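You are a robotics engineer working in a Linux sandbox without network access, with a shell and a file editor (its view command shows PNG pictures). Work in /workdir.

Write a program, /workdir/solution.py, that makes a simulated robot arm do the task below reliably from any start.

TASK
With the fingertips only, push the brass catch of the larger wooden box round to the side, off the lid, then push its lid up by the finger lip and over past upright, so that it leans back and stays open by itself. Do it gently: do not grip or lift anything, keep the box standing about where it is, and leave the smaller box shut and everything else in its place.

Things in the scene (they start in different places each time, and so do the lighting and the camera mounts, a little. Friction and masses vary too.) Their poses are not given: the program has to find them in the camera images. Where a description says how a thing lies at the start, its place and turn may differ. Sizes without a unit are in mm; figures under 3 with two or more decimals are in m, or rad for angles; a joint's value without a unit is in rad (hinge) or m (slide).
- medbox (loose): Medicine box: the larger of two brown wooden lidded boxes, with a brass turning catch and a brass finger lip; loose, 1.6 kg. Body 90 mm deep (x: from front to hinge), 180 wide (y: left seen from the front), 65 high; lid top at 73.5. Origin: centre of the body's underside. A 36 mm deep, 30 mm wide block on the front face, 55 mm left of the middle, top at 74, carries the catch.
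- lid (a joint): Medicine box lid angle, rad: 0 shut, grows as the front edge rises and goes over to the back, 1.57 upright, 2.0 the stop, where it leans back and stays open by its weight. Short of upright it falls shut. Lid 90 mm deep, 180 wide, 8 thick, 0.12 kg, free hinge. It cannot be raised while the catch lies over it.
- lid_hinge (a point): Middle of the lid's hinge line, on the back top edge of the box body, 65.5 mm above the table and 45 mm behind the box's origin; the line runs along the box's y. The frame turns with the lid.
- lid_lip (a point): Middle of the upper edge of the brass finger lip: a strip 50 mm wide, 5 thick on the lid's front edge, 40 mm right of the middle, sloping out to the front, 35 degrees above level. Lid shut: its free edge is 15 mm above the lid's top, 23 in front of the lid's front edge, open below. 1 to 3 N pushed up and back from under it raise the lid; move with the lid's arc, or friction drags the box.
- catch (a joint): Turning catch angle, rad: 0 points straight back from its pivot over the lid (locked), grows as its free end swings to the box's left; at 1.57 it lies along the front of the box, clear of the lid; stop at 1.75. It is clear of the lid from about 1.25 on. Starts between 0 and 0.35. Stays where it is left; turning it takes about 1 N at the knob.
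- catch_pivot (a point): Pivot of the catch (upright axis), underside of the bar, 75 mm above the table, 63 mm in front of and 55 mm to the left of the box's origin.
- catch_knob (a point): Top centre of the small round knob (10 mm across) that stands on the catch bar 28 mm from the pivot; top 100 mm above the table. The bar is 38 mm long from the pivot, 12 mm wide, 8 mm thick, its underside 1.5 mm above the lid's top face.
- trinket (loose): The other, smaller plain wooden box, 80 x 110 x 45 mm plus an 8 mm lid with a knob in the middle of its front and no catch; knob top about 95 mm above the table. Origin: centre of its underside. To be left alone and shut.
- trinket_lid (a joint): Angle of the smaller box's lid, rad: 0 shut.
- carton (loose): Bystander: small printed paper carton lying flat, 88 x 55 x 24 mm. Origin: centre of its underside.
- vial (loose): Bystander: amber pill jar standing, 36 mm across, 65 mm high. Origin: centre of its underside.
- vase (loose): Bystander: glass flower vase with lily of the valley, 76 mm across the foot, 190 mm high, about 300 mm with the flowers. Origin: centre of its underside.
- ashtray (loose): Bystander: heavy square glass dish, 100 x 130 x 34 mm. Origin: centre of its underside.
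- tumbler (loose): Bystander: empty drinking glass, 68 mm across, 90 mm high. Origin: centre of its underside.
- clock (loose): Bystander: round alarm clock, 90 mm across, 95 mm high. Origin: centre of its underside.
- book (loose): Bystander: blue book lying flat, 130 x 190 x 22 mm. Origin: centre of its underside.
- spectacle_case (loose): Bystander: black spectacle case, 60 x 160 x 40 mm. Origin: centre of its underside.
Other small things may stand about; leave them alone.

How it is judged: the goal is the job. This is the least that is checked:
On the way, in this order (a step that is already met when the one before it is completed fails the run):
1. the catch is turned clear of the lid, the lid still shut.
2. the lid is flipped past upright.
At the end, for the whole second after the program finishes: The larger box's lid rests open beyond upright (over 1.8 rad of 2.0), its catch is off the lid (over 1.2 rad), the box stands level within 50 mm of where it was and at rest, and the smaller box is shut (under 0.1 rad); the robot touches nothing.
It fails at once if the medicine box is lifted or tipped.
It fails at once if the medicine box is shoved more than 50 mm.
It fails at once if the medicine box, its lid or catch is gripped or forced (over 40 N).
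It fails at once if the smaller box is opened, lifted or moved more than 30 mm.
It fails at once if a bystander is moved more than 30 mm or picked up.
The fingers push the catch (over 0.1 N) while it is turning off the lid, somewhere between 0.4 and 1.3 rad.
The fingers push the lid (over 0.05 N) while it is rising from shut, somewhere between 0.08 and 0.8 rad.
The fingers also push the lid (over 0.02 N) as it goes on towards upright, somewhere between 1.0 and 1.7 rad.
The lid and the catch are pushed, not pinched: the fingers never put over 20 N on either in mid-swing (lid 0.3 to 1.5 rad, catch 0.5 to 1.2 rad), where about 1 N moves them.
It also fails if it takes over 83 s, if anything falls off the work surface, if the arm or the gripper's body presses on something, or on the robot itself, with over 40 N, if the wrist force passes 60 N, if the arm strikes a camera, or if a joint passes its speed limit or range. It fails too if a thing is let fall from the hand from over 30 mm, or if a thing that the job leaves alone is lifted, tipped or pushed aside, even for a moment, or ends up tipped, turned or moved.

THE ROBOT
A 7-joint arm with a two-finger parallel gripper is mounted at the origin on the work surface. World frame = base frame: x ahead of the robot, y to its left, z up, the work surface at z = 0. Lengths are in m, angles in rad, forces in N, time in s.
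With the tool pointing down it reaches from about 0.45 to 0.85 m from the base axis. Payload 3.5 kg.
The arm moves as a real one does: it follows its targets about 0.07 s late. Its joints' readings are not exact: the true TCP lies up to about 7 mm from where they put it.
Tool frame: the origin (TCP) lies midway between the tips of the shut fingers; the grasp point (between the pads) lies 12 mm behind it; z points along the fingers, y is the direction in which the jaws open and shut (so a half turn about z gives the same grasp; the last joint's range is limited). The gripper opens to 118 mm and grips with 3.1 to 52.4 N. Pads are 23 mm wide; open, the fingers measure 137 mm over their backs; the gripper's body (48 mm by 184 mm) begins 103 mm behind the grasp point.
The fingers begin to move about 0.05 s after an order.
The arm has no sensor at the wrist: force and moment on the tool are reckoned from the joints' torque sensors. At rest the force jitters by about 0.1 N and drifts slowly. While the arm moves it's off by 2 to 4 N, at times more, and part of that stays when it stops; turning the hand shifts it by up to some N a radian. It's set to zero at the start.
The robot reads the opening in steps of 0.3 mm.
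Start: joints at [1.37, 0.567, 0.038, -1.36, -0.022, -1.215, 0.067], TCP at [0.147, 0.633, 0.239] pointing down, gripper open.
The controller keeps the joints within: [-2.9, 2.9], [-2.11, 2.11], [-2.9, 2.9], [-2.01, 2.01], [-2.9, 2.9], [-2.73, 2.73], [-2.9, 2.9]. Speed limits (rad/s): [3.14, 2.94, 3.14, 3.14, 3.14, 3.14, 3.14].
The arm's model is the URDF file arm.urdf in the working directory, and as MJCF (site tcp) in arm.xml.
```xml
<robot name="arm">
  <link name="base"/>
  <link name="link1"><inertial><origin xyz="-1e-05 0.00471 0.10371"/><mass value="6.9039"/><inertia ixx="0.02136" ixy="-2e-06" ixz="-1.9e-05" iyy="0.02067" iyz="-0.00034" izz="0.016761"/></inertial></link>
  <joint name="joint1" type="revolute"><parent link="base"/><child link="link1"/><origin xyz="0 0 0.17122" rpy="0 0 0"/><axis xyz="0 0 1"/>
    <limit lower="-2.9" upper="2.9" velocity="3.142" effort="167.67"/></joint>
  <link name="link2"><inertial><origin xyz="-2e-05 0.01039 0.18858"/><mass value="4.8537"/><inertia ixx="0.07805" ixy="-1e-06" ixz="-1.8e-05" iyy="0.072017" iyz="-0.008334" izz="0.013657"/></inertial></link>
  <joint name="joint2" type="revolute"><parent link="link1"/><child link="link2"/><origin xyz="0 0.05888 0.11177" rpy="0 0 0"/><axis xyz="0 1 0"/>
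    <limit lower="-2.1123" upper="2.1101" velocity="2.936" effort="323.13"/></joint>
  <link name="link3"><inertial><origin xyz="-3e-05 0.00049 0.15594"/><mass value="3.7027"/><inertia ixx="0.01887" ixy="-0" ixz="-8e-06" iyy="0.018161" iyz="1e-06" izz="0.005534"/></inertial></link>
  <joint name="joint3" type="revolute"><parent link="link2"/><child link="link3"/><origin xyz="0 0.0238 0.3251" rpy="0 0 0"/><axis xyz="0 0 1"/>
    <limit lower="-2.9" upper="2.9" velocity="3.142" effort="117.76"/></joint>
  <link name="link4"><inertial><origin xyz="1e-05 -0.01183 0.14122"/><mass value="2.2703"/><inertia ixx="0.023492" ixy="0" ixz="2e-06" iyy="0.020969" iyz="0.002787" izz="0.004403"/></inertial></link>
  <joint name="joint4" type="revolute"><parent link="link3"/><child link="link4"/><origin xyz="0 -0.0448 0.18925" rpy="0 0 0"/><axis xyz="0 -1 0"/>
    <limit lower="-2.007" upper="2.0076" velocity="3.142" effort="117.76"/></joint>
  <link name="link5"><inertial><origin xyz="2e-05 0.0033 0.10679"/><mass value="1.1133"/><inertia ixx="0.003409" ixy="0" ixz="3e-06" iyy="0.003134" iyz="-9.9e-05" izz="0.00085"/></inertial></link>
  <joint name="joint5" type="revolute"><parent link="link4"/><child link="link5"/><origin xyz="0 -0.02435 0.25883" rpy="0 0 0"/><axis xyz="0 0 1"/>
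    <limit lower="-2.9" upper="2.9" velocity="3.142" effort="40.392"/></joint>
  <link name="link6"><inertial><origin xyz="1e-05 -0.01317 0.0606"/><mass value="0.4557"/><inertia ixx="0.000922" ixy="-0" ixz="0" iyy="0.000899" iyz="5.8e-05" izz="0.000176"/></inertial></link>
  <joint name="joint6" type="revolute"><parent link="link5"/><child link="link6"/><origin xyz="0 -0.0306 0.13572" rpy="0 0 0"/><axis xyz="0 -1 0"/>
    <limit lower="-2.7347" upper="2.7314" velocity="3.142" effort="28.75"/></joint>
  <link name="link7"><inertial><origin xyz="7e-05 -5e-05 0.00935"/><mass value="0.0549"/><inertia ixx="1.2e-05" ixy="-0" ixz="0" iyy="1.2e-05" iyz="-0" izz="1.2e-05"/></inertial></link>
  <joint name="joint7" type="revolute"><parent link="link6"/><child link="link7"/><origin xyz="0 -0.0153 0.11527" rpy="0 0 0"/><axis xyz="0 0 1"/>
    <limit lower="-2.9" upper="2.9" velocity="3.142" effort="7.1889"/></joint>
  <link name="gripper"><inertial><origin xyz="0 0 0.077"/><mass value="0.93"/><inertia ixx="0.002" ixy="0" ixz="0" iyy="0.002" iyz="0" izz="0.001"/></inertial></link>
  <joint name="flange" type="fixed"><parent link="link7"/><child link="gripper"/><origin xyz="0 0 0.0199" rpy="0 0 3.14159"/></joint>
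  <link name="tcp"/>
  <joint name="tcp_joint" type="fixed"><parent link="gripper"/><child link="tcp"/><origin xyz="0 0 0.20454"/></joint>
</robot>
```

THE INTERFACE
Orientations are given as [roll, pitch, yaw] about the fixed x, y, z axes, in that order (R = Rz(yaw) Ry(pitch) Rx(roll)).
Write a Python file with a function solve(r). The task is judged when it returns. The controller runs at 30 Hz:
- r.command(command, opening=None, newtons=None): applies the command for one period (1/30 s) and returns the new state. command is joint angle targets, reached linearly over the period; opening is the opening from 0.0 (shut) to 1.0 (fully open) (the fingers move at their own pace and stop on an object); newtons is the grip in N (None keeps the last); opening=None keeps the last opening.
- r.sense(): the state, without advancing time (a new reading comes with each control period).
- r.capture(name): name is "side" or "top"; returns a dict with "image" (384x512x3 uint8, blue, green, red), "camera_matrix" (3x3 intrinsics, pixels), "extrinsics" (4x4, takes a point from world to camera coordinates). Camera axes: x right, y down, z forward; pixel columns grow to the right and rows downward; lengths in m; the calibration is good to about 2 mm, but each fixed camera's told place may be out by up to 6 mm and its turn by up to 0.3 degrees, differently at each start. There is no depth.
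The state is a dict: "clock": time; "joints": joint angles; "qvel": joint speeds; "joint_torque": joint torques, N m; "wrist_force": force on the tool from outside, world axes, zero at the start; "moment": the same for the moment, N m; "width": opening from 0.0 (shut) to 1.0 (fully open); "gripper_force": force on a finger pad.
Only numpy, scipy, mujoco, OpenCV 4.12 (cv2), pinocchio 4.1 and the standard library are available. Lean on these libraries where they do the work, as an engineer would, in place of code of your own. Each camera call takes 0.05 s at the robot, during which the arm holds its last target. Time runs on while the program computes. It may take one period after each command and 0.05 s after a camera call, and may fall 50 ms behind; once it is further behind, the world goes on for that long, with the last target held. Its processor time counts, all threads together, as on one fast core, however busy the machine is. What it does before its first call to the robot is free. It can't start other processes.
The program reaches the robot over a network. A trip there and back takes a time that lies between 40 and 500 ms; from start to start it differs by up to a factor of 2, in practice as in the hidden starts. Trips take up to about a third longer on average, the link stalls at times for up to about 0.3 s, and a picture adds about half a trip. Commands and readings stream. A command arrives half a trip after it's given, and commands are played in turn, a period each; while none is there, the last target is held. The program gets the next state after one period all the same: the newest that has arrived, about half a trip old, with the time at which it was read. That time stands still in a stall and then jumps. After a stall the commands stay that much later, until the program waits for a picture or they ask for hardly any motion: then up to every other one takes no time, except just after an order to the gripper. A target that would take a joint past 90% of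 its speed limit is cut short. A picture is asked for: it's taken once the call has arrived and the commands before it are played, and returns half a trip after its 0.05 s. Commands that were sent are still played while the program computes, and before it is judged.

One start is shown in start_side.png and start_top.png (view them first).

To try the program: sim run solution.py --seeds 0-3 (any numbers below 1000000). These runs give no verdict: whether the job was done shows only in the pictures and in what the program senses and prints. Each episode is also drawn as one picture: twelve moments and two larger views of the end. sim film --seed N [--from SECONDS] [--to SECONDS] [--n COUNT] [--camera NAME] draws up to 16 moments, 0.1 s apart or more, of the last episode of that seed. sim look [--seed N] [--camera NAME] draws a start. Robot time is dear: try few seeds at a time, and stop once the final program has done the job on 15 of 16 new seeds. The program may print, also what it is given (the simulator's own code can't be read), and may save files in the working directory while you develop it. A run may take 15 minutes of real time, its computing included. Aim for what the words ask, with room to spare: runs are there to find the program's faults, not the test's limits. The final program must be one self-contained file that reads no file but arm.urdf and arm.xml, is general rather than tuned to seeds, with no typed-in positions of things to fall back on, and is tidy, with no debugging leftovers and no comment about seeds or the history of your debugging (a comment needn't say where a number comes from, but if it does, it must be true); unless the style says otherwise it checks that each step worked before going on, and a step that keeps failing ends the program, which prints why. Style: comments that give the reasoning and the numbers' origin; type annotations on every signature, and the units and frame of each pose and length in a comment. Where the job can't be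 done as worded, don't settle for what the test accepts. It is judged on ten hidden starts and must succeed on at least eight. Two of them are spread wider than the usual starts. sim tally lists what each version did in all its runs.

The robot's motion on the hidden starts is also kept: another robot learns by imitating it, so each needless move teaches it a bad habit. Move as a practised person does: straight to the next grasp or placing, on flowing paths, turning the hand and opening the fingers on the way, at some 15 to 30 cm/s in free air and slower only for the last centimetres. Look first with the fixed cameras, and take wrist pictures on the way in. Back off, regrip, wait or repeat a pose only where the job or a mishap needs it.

```bash
cd /workdir; ls -la; cat arm.xml; sim --help; nproc
```

View /workdir/start_side.png

View /workdir/start_top.png

```text
total 548
drwxr-xr-x  3 agent agent   4096 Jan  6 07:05 .
drwxr-xr-x 23 root  root    4096 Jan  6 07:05 ..
-rw-r--r--  1 agent agent   3471 Jan  1  1970 arm.urdf
-rw-r--r--  1 agent agent   2404 Jan  1  1970 arm.xml
drwxr-xr-x  2 agent agent   4096 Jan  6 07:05 pics
-rw-r--r--  1 agent agent 261452 Jan  1  1970 start_side.png
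-rw-r--r--  1 agent agent 277015 Jan  1  1970 start_top.png
<mujoco model="arm">
  <compiler angle="radian" eulerseq="XYZ"/>
  <worldbody>
    <body name="link1" pos="0 0 0.17122" euler="0 0 0">
      <joint name="joint1" axis="0 0 1" range="-2.9 2.9" armature="4.45"/>
      <inertial pos="-1e-05 0.00471 0.10371" mass="6.9039" fullinertia="0.02136 0.02067 0.016761 -2e-06 -1.9e-05 -0.00034"/>
      <body name="link2" pos="0 0.05888 0.11177" euler="0 0 0">
        <joint name="joint2" axis="0 1 0" range="-2.1123 2.1101" armature="11.7"/>
        <inertial pos="-2e-05 0.01039 0.18858" mass="4.8537" fullinertia="0.07805 0.072017 0.013657 -1e-06 -1.8e-05 -0.008334"/>
        <body name="link3" pos="0 0.0238 0.3251" euler="0 0 0">
          <joint name="joint3" axis="0 0 1" range="-2.9 2.9" armature="2.44"/>
          <inertial pos="-3e-05 0.00049 0.15594" mass="3.7027" fullinertia="0.01887 0.018161 0.005534 -0 -8e-06 1e-06"/>
          <body name="link4" pos="0 -0.0448 0.18925" euler="0 0 0">
            <joint name="joint4" axis="0 -1 0" range="-2.007 2.0076" armature="1.5"/>
            <inertial pos="1e-05 -0.01183 0.14122" mass="2.2703" fullinertia="0.023492 0.020969 0.004403 0 2e-06 0.002787"/>
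            <body name="link5" pos="0 -0.02435 0.25883" euler="0 0 0">
              <joint name="joint5" axis="0 0 1" range="-2.9 2.9" armature="0.248"/>
              <inertial pos="2e-05 0.0033 0.10679" mass="1.1133" fullinertia="0.003409 0.003134 0.00085 0 3e-06 -9.9e-05"/>
              <body name="link6" pos="0 -0.0306 0.13572" euler="0 0 0">
                <joint name="joint6" axis="0 -1 0" range="-2.7347 2.7314" armature="0.151"/>
                <inertial pos="1e-05 -0.01317 0.0606" mass="0.4557" fullinertia="0.000922 0.000899 0.000176 -0 0 5.8e-05"/>
                <body name="link7" pos="0 -0.0153 0.11527" euler="0 0 0">
                  <joint name="joint7" axis="0 0 1" range="-2.9 2.9" armature="0.0186"/>
                  <inertial pos="7e-05 -5e-05 0.00935" mass="0.0549" fullinertia="1.2e-05 1.2e-05 1.2e-05 -0 0 -0"/>
                  <body name="gripper" pos="0 0 0.0199" euler="0 0 3.14159">
                    <inertial pos="0 0 0.077" mass="0.93" diaginertia="0.002 0.002 0.001"/>
                    <site name="tcp" pos="0 0 0.20454"/>
                  </body>
                </body>
              </body>
            </body>
          </body>
        </body>
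      </body>
    </body>
  </worldbody>
</mujoco>usage: sim [-h] {run,look,film,tally} ...

positional arguments:
  {run,look,film,tally}

options:
  -h, --help            show this help message and exit
4
```

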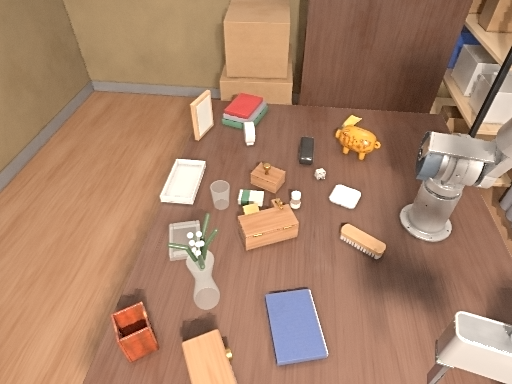

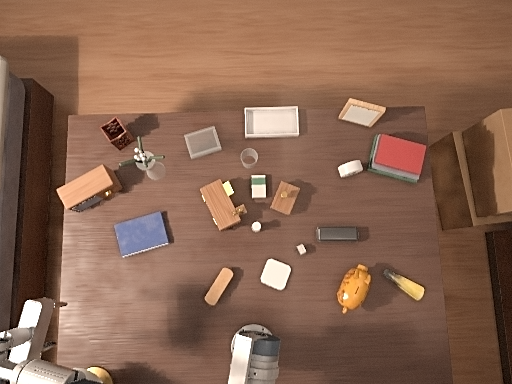

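```bash
cd /workdir; sim run --help; sim look --help; sim film --help; sim tally --help; ls pics; python3 -c "import mujoco,sys;print(mujoco.__version__,sys.version)"; sim look --seed 1; ls pics
```

```text
usage: sim run [-h] [--seeds SEEDS] [--film] program

positional arguments:
  program

options:
  -h, --help     show this help message and exit
  --seeds SEEDS
  --film
usage: sim look [-h] [--seed SEED] [--camera CAMERA]

options:
  -h, --help       show this help message and exit
  --seed SEED
  --camera CAMERA
usage: sim film [-h] [--seed SEED] [--from START] [--to STOP] [--n N]
                [--camera CAMERA]

options:
  -h, --help       show this help message and exit
  --seed SEED
  --from START
  --to STOP
  --n N
  --camera CAMERA
usage: sim tally [-h] [program]

positional arguments:
  program

options:
  -h, --help  show this help message and exit
3.10.0 3.13.15 (main, Aug  5 2026, 12:25:43) [GCC 15.3.0]
picture: /workdir/pics/look_1.png
look_1.png
```

View /workdir/pics/look_1.png

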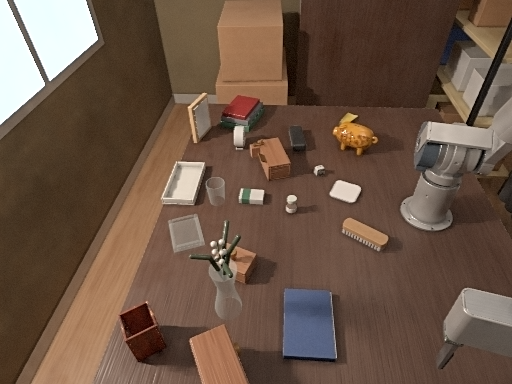

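```bash
cd /workdir; mkdir -p data dev; cat > dev/grab.py <<'E'
import numpy as np, pickle, time, os
def solve(r):
    s=r.sense()
    d={n:r.capture(n) for n in ("side","top")}
    s2=r.sense()
    d['state']=s
    k=len(os.listdir('/workdir/data'))
    pickle.dump(d,open(f'/workdir/data/{time.time():.3f}.pkl','wb'))
    print(s, s2['clock'], d['top']['camera_matrix'], d['top']['extrinsics'], d['side']['camera_matrix'], d['side']['extrinsics'])
E
time sim run dev/grab.py --seeds 0-1; ls data pics
```

```text
seed 0: ran (2.26 s)
  peaks (forces smoothed over 0.04 s; joint_speed as a share of its limit): {'wrist_N': 0.12, 'joint_speed': 0.0}
  printed:
    {'clock': 0.0, 'joints': array([ 1.36979571,  0.56743457,  0.03861089, -1.36060965, -0.02201628,
           -1.21531311,  0.06700864]), 'qvel': array([-0.00354606, -0.00155099, -0.00294071, -0.00034967,  0.00184019,
            0.00490399,  0.00024591]), 'joint_torque': array([-6.44520968e-03, -5.46434473e+01, -1.62244196e+00,  1.53165604e+01,
           -5.60896253e-01,  7.50907395e-03,  6.26607896e-03]), 'wrist_force': array([0., 0., 0.]), 'moment': array([-0.00248049, -0.00160448, -0.00373106]), 'gripper_force': 0.0, 'width': 1.0006105834464043} 0.825 [[402.32321821   0.         249.47068095]
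     [  0.         402.32321821 191.75463909]
     [  0.           0.           1.        ]] [[-7.31259828e-03 -9.99972908e-01  8.41941587e-04 -4.84719875e-03]
     [-9.87145034e-01  7.08435424e-03 -1.59669950e-01  5.94717580e-01]
     [ 1.59659660e-01 -1.99872066e-03 -9.87170096e-01  1.50981170e+00]
     [ 0.00000000e+00  0.00000000e+00  0.00000000e+00  1.00000000e+00]] [[353.63798949   0.         259.35697514]
     [  0.         353.63798949 189.54121133]
     [  0.           0.           1.        ]] [[-0.99372512 -0.110762    0.01556156  0.58353492]
     [-0.08577057  0.66531495 -0.74161947  0.11712771]
     [ 0.07178992 -0.73830062 -0.67064029  1.22797792]
     [ 0.          0.          0.          1.        ]]
seed 1: ran (2.02 s)
  peaks (forces smoothed over 0.04 s; joint_speed as a share of its limit): {'wrist_N': 0.12, 'joint_speed': 0.0}
  printed:
    {'clock': 0.0, 'joints': array([ 1.3698012 ,  0.56743961,  0.03860323, -1.36061512, -0.02201473,
           -1.21529857,  0.06699777]), 'qvel': array([-0.00304188, -0.00027055,  0.00363728,  0.00263302,  0.00227298,
            0.00228691,  0.00123369]), 'joint_torque': array([-5.53064342e-03, -5.46366421e+01, -1.61917044e+00,  1.53246612e+01,
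           -5.54834230e-01,  1.01227635e-02,  6.15952718e-03]), 'wrist_force': array([0., 0., 0.]), 'moment': array([ 0.00368184, -0.00842389,  0.00249229]), 'gripper_force': 0.0, 'width': 1.0006105834464043} 0.575 [[402.32321821   0.         249.47068095]
     [  0.         402.32321821 191.75463909]
     [  0.           0.           1.        ]] [[-0.01991916 -0.99978805 -0.00520404  0.01943207]
     [-0.98594404  0.02050642 -0.16581264  0.59013696]
     [ 0.16588421  0.00182804 -0.98614354  1.52970598]
     [ 0.          0.          0.          1.        ]] [[353.63798949   0.         259.35697514]
     [  0.         353.63798949 189.54121133]
     [  0.           0.           1.        ]] [[-0.99680625 -0.07822184 -0.0160824   0.58545399]
     [-0.04102219  0.67434321 -0.73727771  0.08364613]
     [ 0.06851627 -0.73426329 -0.67539836  1.2505914 ]
     [ 0.          0.          0.          1.        ]]
2 run
data:
1799219172.935.pkl
1799219173.666.pkl

pics:
look_1.png

real	0m2.998s
user	0m0.029s
sys	0m0.000s
```

```bash
cd /workdir; rm data/*; sed -i '/print/d' dev/grab.py; for s in $(seq 0 23); do sim run dev/grab.py --seeds $s >/dev/null; mv data/17*.pkl data/s$s.pk; done; ls data
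cat > dev/mont.py <<'E'
import pickle,cv2,numpy as np
for cam in('top','side'):
  for b in range(2):
    ims=[pickle.load(open(f'data/s{s}.pk','rb'))[cam]['image'] for s in range(b*12,b*12+12)]
    ims=[cv2.resize(i[90:300,110:390] if cam=='top' else i[100:310,120:400],None,fx=1.7,fy=1.7,interpolation=cv2.INTER_CUBIC) for i in ims]
    cv2.imwrite(f'pics/m_{cam}{b}.png',np.vstack([np.hstack(ims[i*4:i*4+4]) for i in range(3)]))
E
python3 dev/mont.py
```

View /workdir/pics/m_top0.png

View /workdir/pics/m_top1.png

View /workdir/pics/m_side0.png

```text
s0.pk
s1.pk
s10.pk
s11.pk
s12.pk
s13.pk
s14.pk
s15.pk
s16.pk
s17.pk
s18.pk
s19.pk
s2.pk
s20.pk
s21.pk
s22.pk
s23.pk
s3.pk
s4.pk
s5.pk
s6.pk
s7.pk
s8.pk
s9.pk
```

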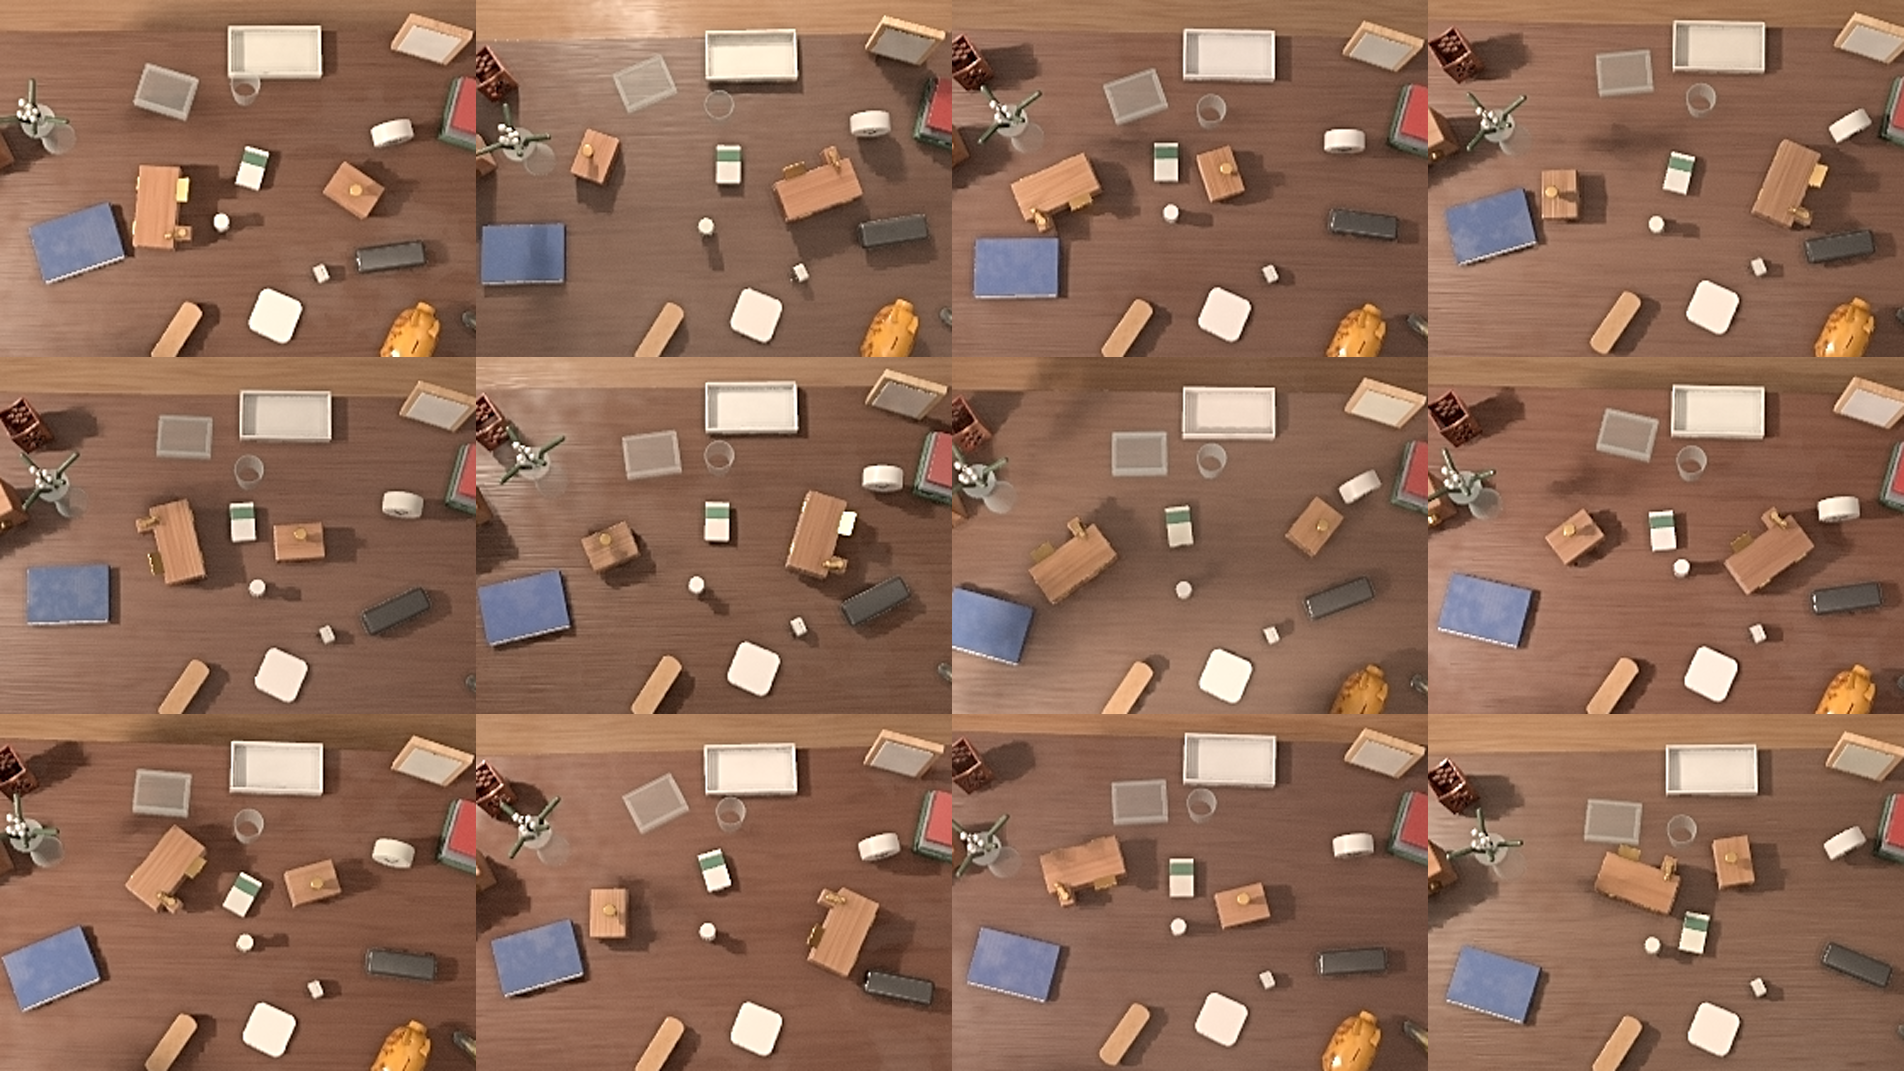

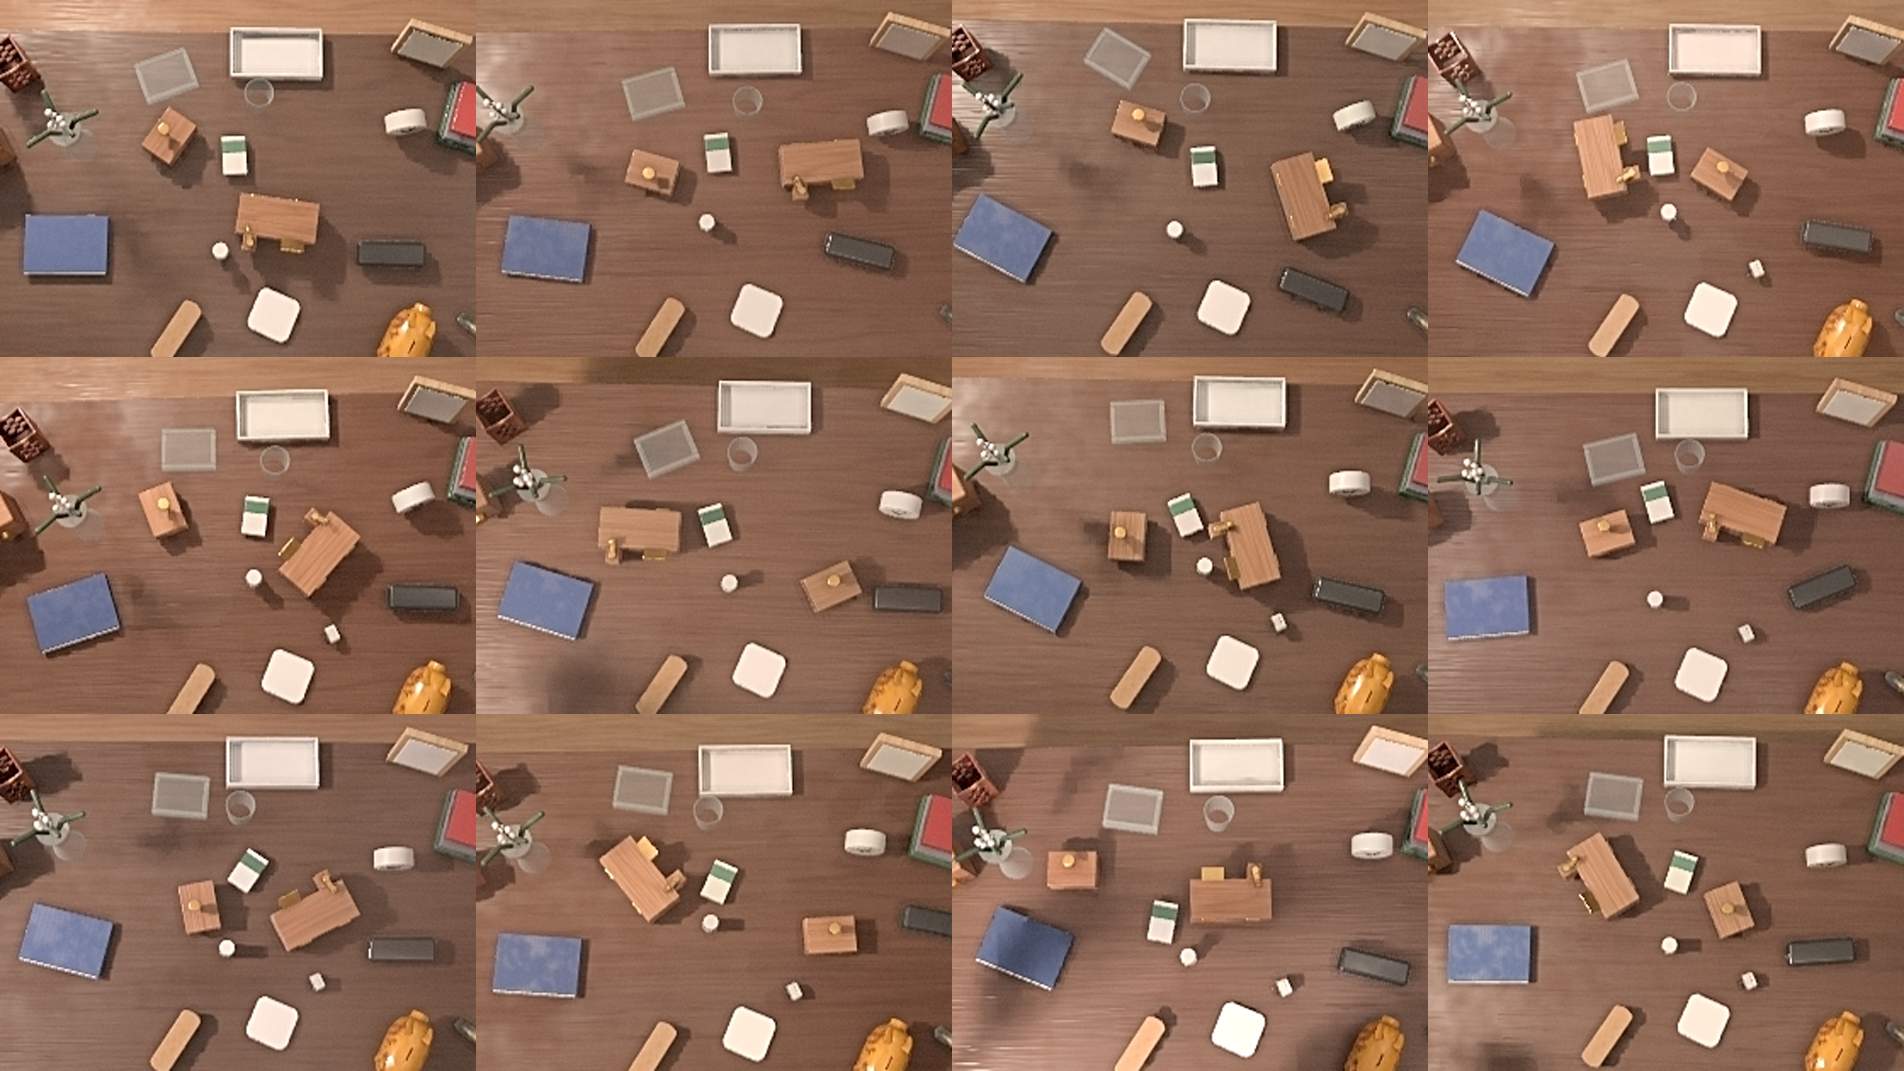

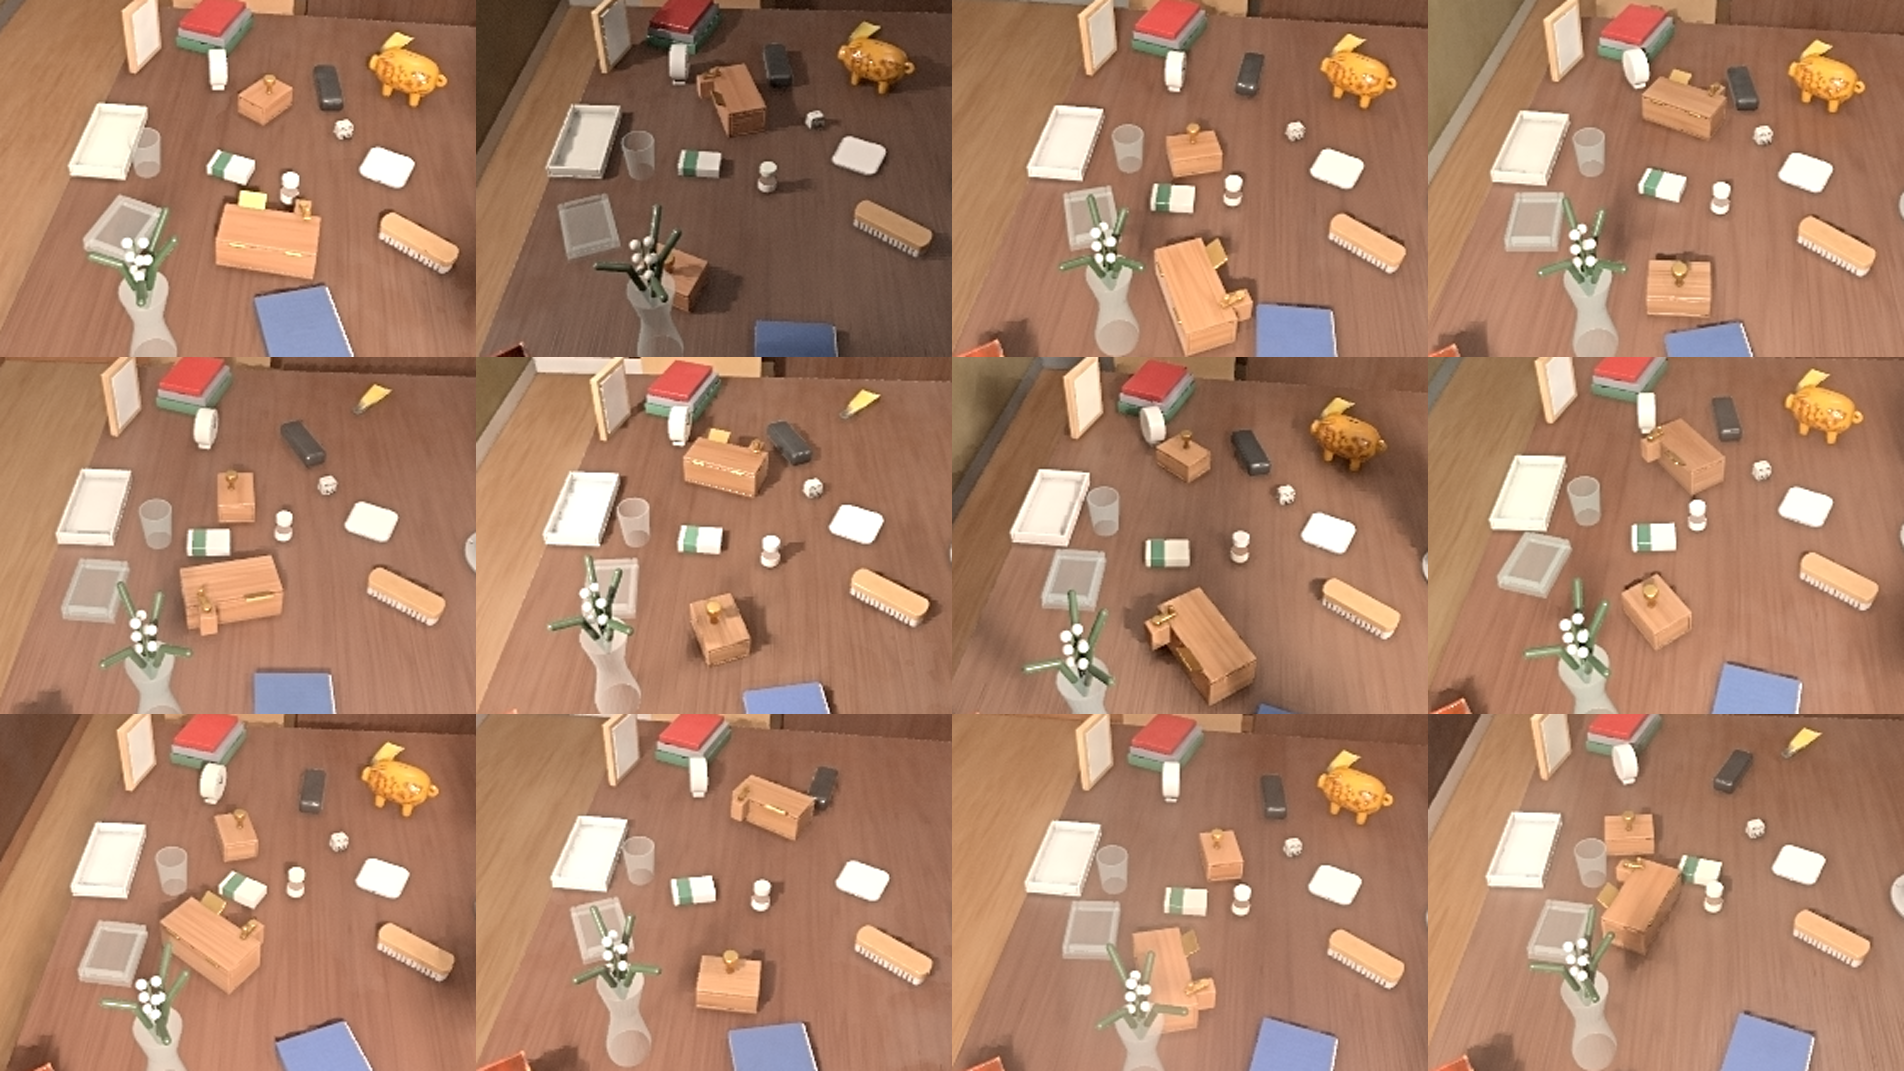

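```bash
cd /workdir; cat > dev/kin.py <<'E'
import numpy as np, mujoco
from scipy.spatial.transform import Rotation as Rot
m=mujoco.MjModel.from_xml_path('/workdir/arm.xml'); d=mujoco.MjData(m)
def fk(q):
    d.qpos[:]=q; mujoco.mj_kinematics(m,d); return d.site_xpos[0].copy(), d.site_xmat[0].reshape(3,3).copy()
def ik(p,R,q,n=100):
    q=np.array(q,float);J=np.zeros((6,7))
    for i in range(n):
        pp,RR=fk(q); mujoco.mj_comPos(m,d); mujoco.mj_jacSite(m,d,J[:3],J[3:],0)
        e=np.r_[p-pp,Rot.from_matrix(R@RR.T).as_rotvec()]
        if np.linalg.norm(e)<1e-6:break
        dq=J.T@np.linalg.solve(J@J.T+1e-3*np.eye(6),e); dq*=min(1,.2/abs(dq).max())
        q=np.clip(q+dq,m.jnt_range[:,0]+.05,m.jnt_range[:,1]-.05)
    return q,np.linalg.norm(e)
Q0=np.array([1.37, 0.567, 0.038, -1.36, -0.022, -1.215, 0.067])
E
cat > dev/show.py <<'E'
import sys; sys.path.insert(0,'/workdir/dev')
from kin import *
import pickle
def solve(r):
    out=[]
    c=r.capture('side');E=c['extrinsics'];C=-E[:3,:3].T@E[:3,3]
    cx,cy,cz=E[:3,:3]
    q=r.sense()['joints']
    def go(q2,op,T):
        nonlocal q
        n=int(T*30)
        for i in range(1,n+1):
            s=i/n;s=s*s*(3-2*s); r.command(q+(q2-q)*s,op)
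        for i in range(25): st=r.command(q2,op)
        q=q2
        out.append(dict(side=r.capture('side'),top=r.capture('top'),q=r.sense()['joints'],qc=q2,w=r.sense()['width']))
    p=C+0.33*cz-0.09*cx
    z=-cx
    go(ik(np.array([.3,.55,.5]),Rot.from_euler('y',-.8).as_matrix()@fk(q)[1],q)[0],0,2)
    best=None
    for a,op in((0,0),(0,0.5),(np.pi/4,0),(np.pi/2,0)):
        y=np.cos(a)*cy+np.sin(a)*cz
        R=np.c_[np.cross(y,z),y,z]
        q2,e=ik(p,R,q,300);print(q2,e,fk(q2)[0])
        go(q2,op,2.5 if not best else 1);best=1
    pickle.dump(out,open('/workdir/data/show.pk','wb'))
E
cd dev; python3 -c "
from kin import *
import pickle
print(fk(Q0))
c=pickle.load(open('../data/s0.pk','rb'))['side'];E=c['extrinsics'];C=-E[:3,:3].T@E[:3,3];cx,cy,cz=E[:3,:3];print(C)
q=ik(np.array([.3,.55,.5]),Rot.from_euler('y',-.8).as_matrix()@fk(Q0)[1],Q0)[0];print(q)
p=C+0.33*cz-0.09*cx;z=-cx
for a in(0,.78,1.57):
  y=np.cos(a)*cy+np.sin(a)*cz;R=np.c_[np.cross(y,z),y,z];q2,e=ik(p,R,q,300);print(q2,e,p)
  print(min(np.linalg.norm(fk(q+(q2-q)*s)[0]-C) for s in np.linspace(0,1,20)));q=q2
"
```

```text
(array([0.14695598, 0.63326137, 0.23830401]), array([[ 2.26098983e-01,  9.74104309e-01,  2.12212865e-04],
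       [ 9.74104332e-01, -2.26098980e-01, -3.73487647e-05],
       [ 1.15995199e-05,  2.15161989e-04, -9.99999977e-01]]))
[0.50176298 0.89332354 0.90131496]
[ 1.66793604  0.36140776 -0.24195539 -1.38843503 -0.72885817 -1.35040217
  0.25044254]
[ 1.22551495  0.62029387 -0.19320555 -1.13946409 -1.56866968 -0.94469682
 -2.19641252] 9.620682816423234e-07 [0.61488892 0.65965291 0.67860312]
0.34205334198232057
[ 1.21242043  0.61449374 -0.16714054 -1.14543807 -1.58418456 -0.95511181
 -2.85      ] 0.12432822751876728 [0.61488892 0.65965291 0.67860312]
0.34205334198232057
[ 1.22205892  0.61467527 -0.18669849 -1.1553365  -1.58228245 -0.94586874
 -2.85      ] 0.9022595404851865 [0.61488892 0.65965291 0.67860312]
0.342424461917824
```

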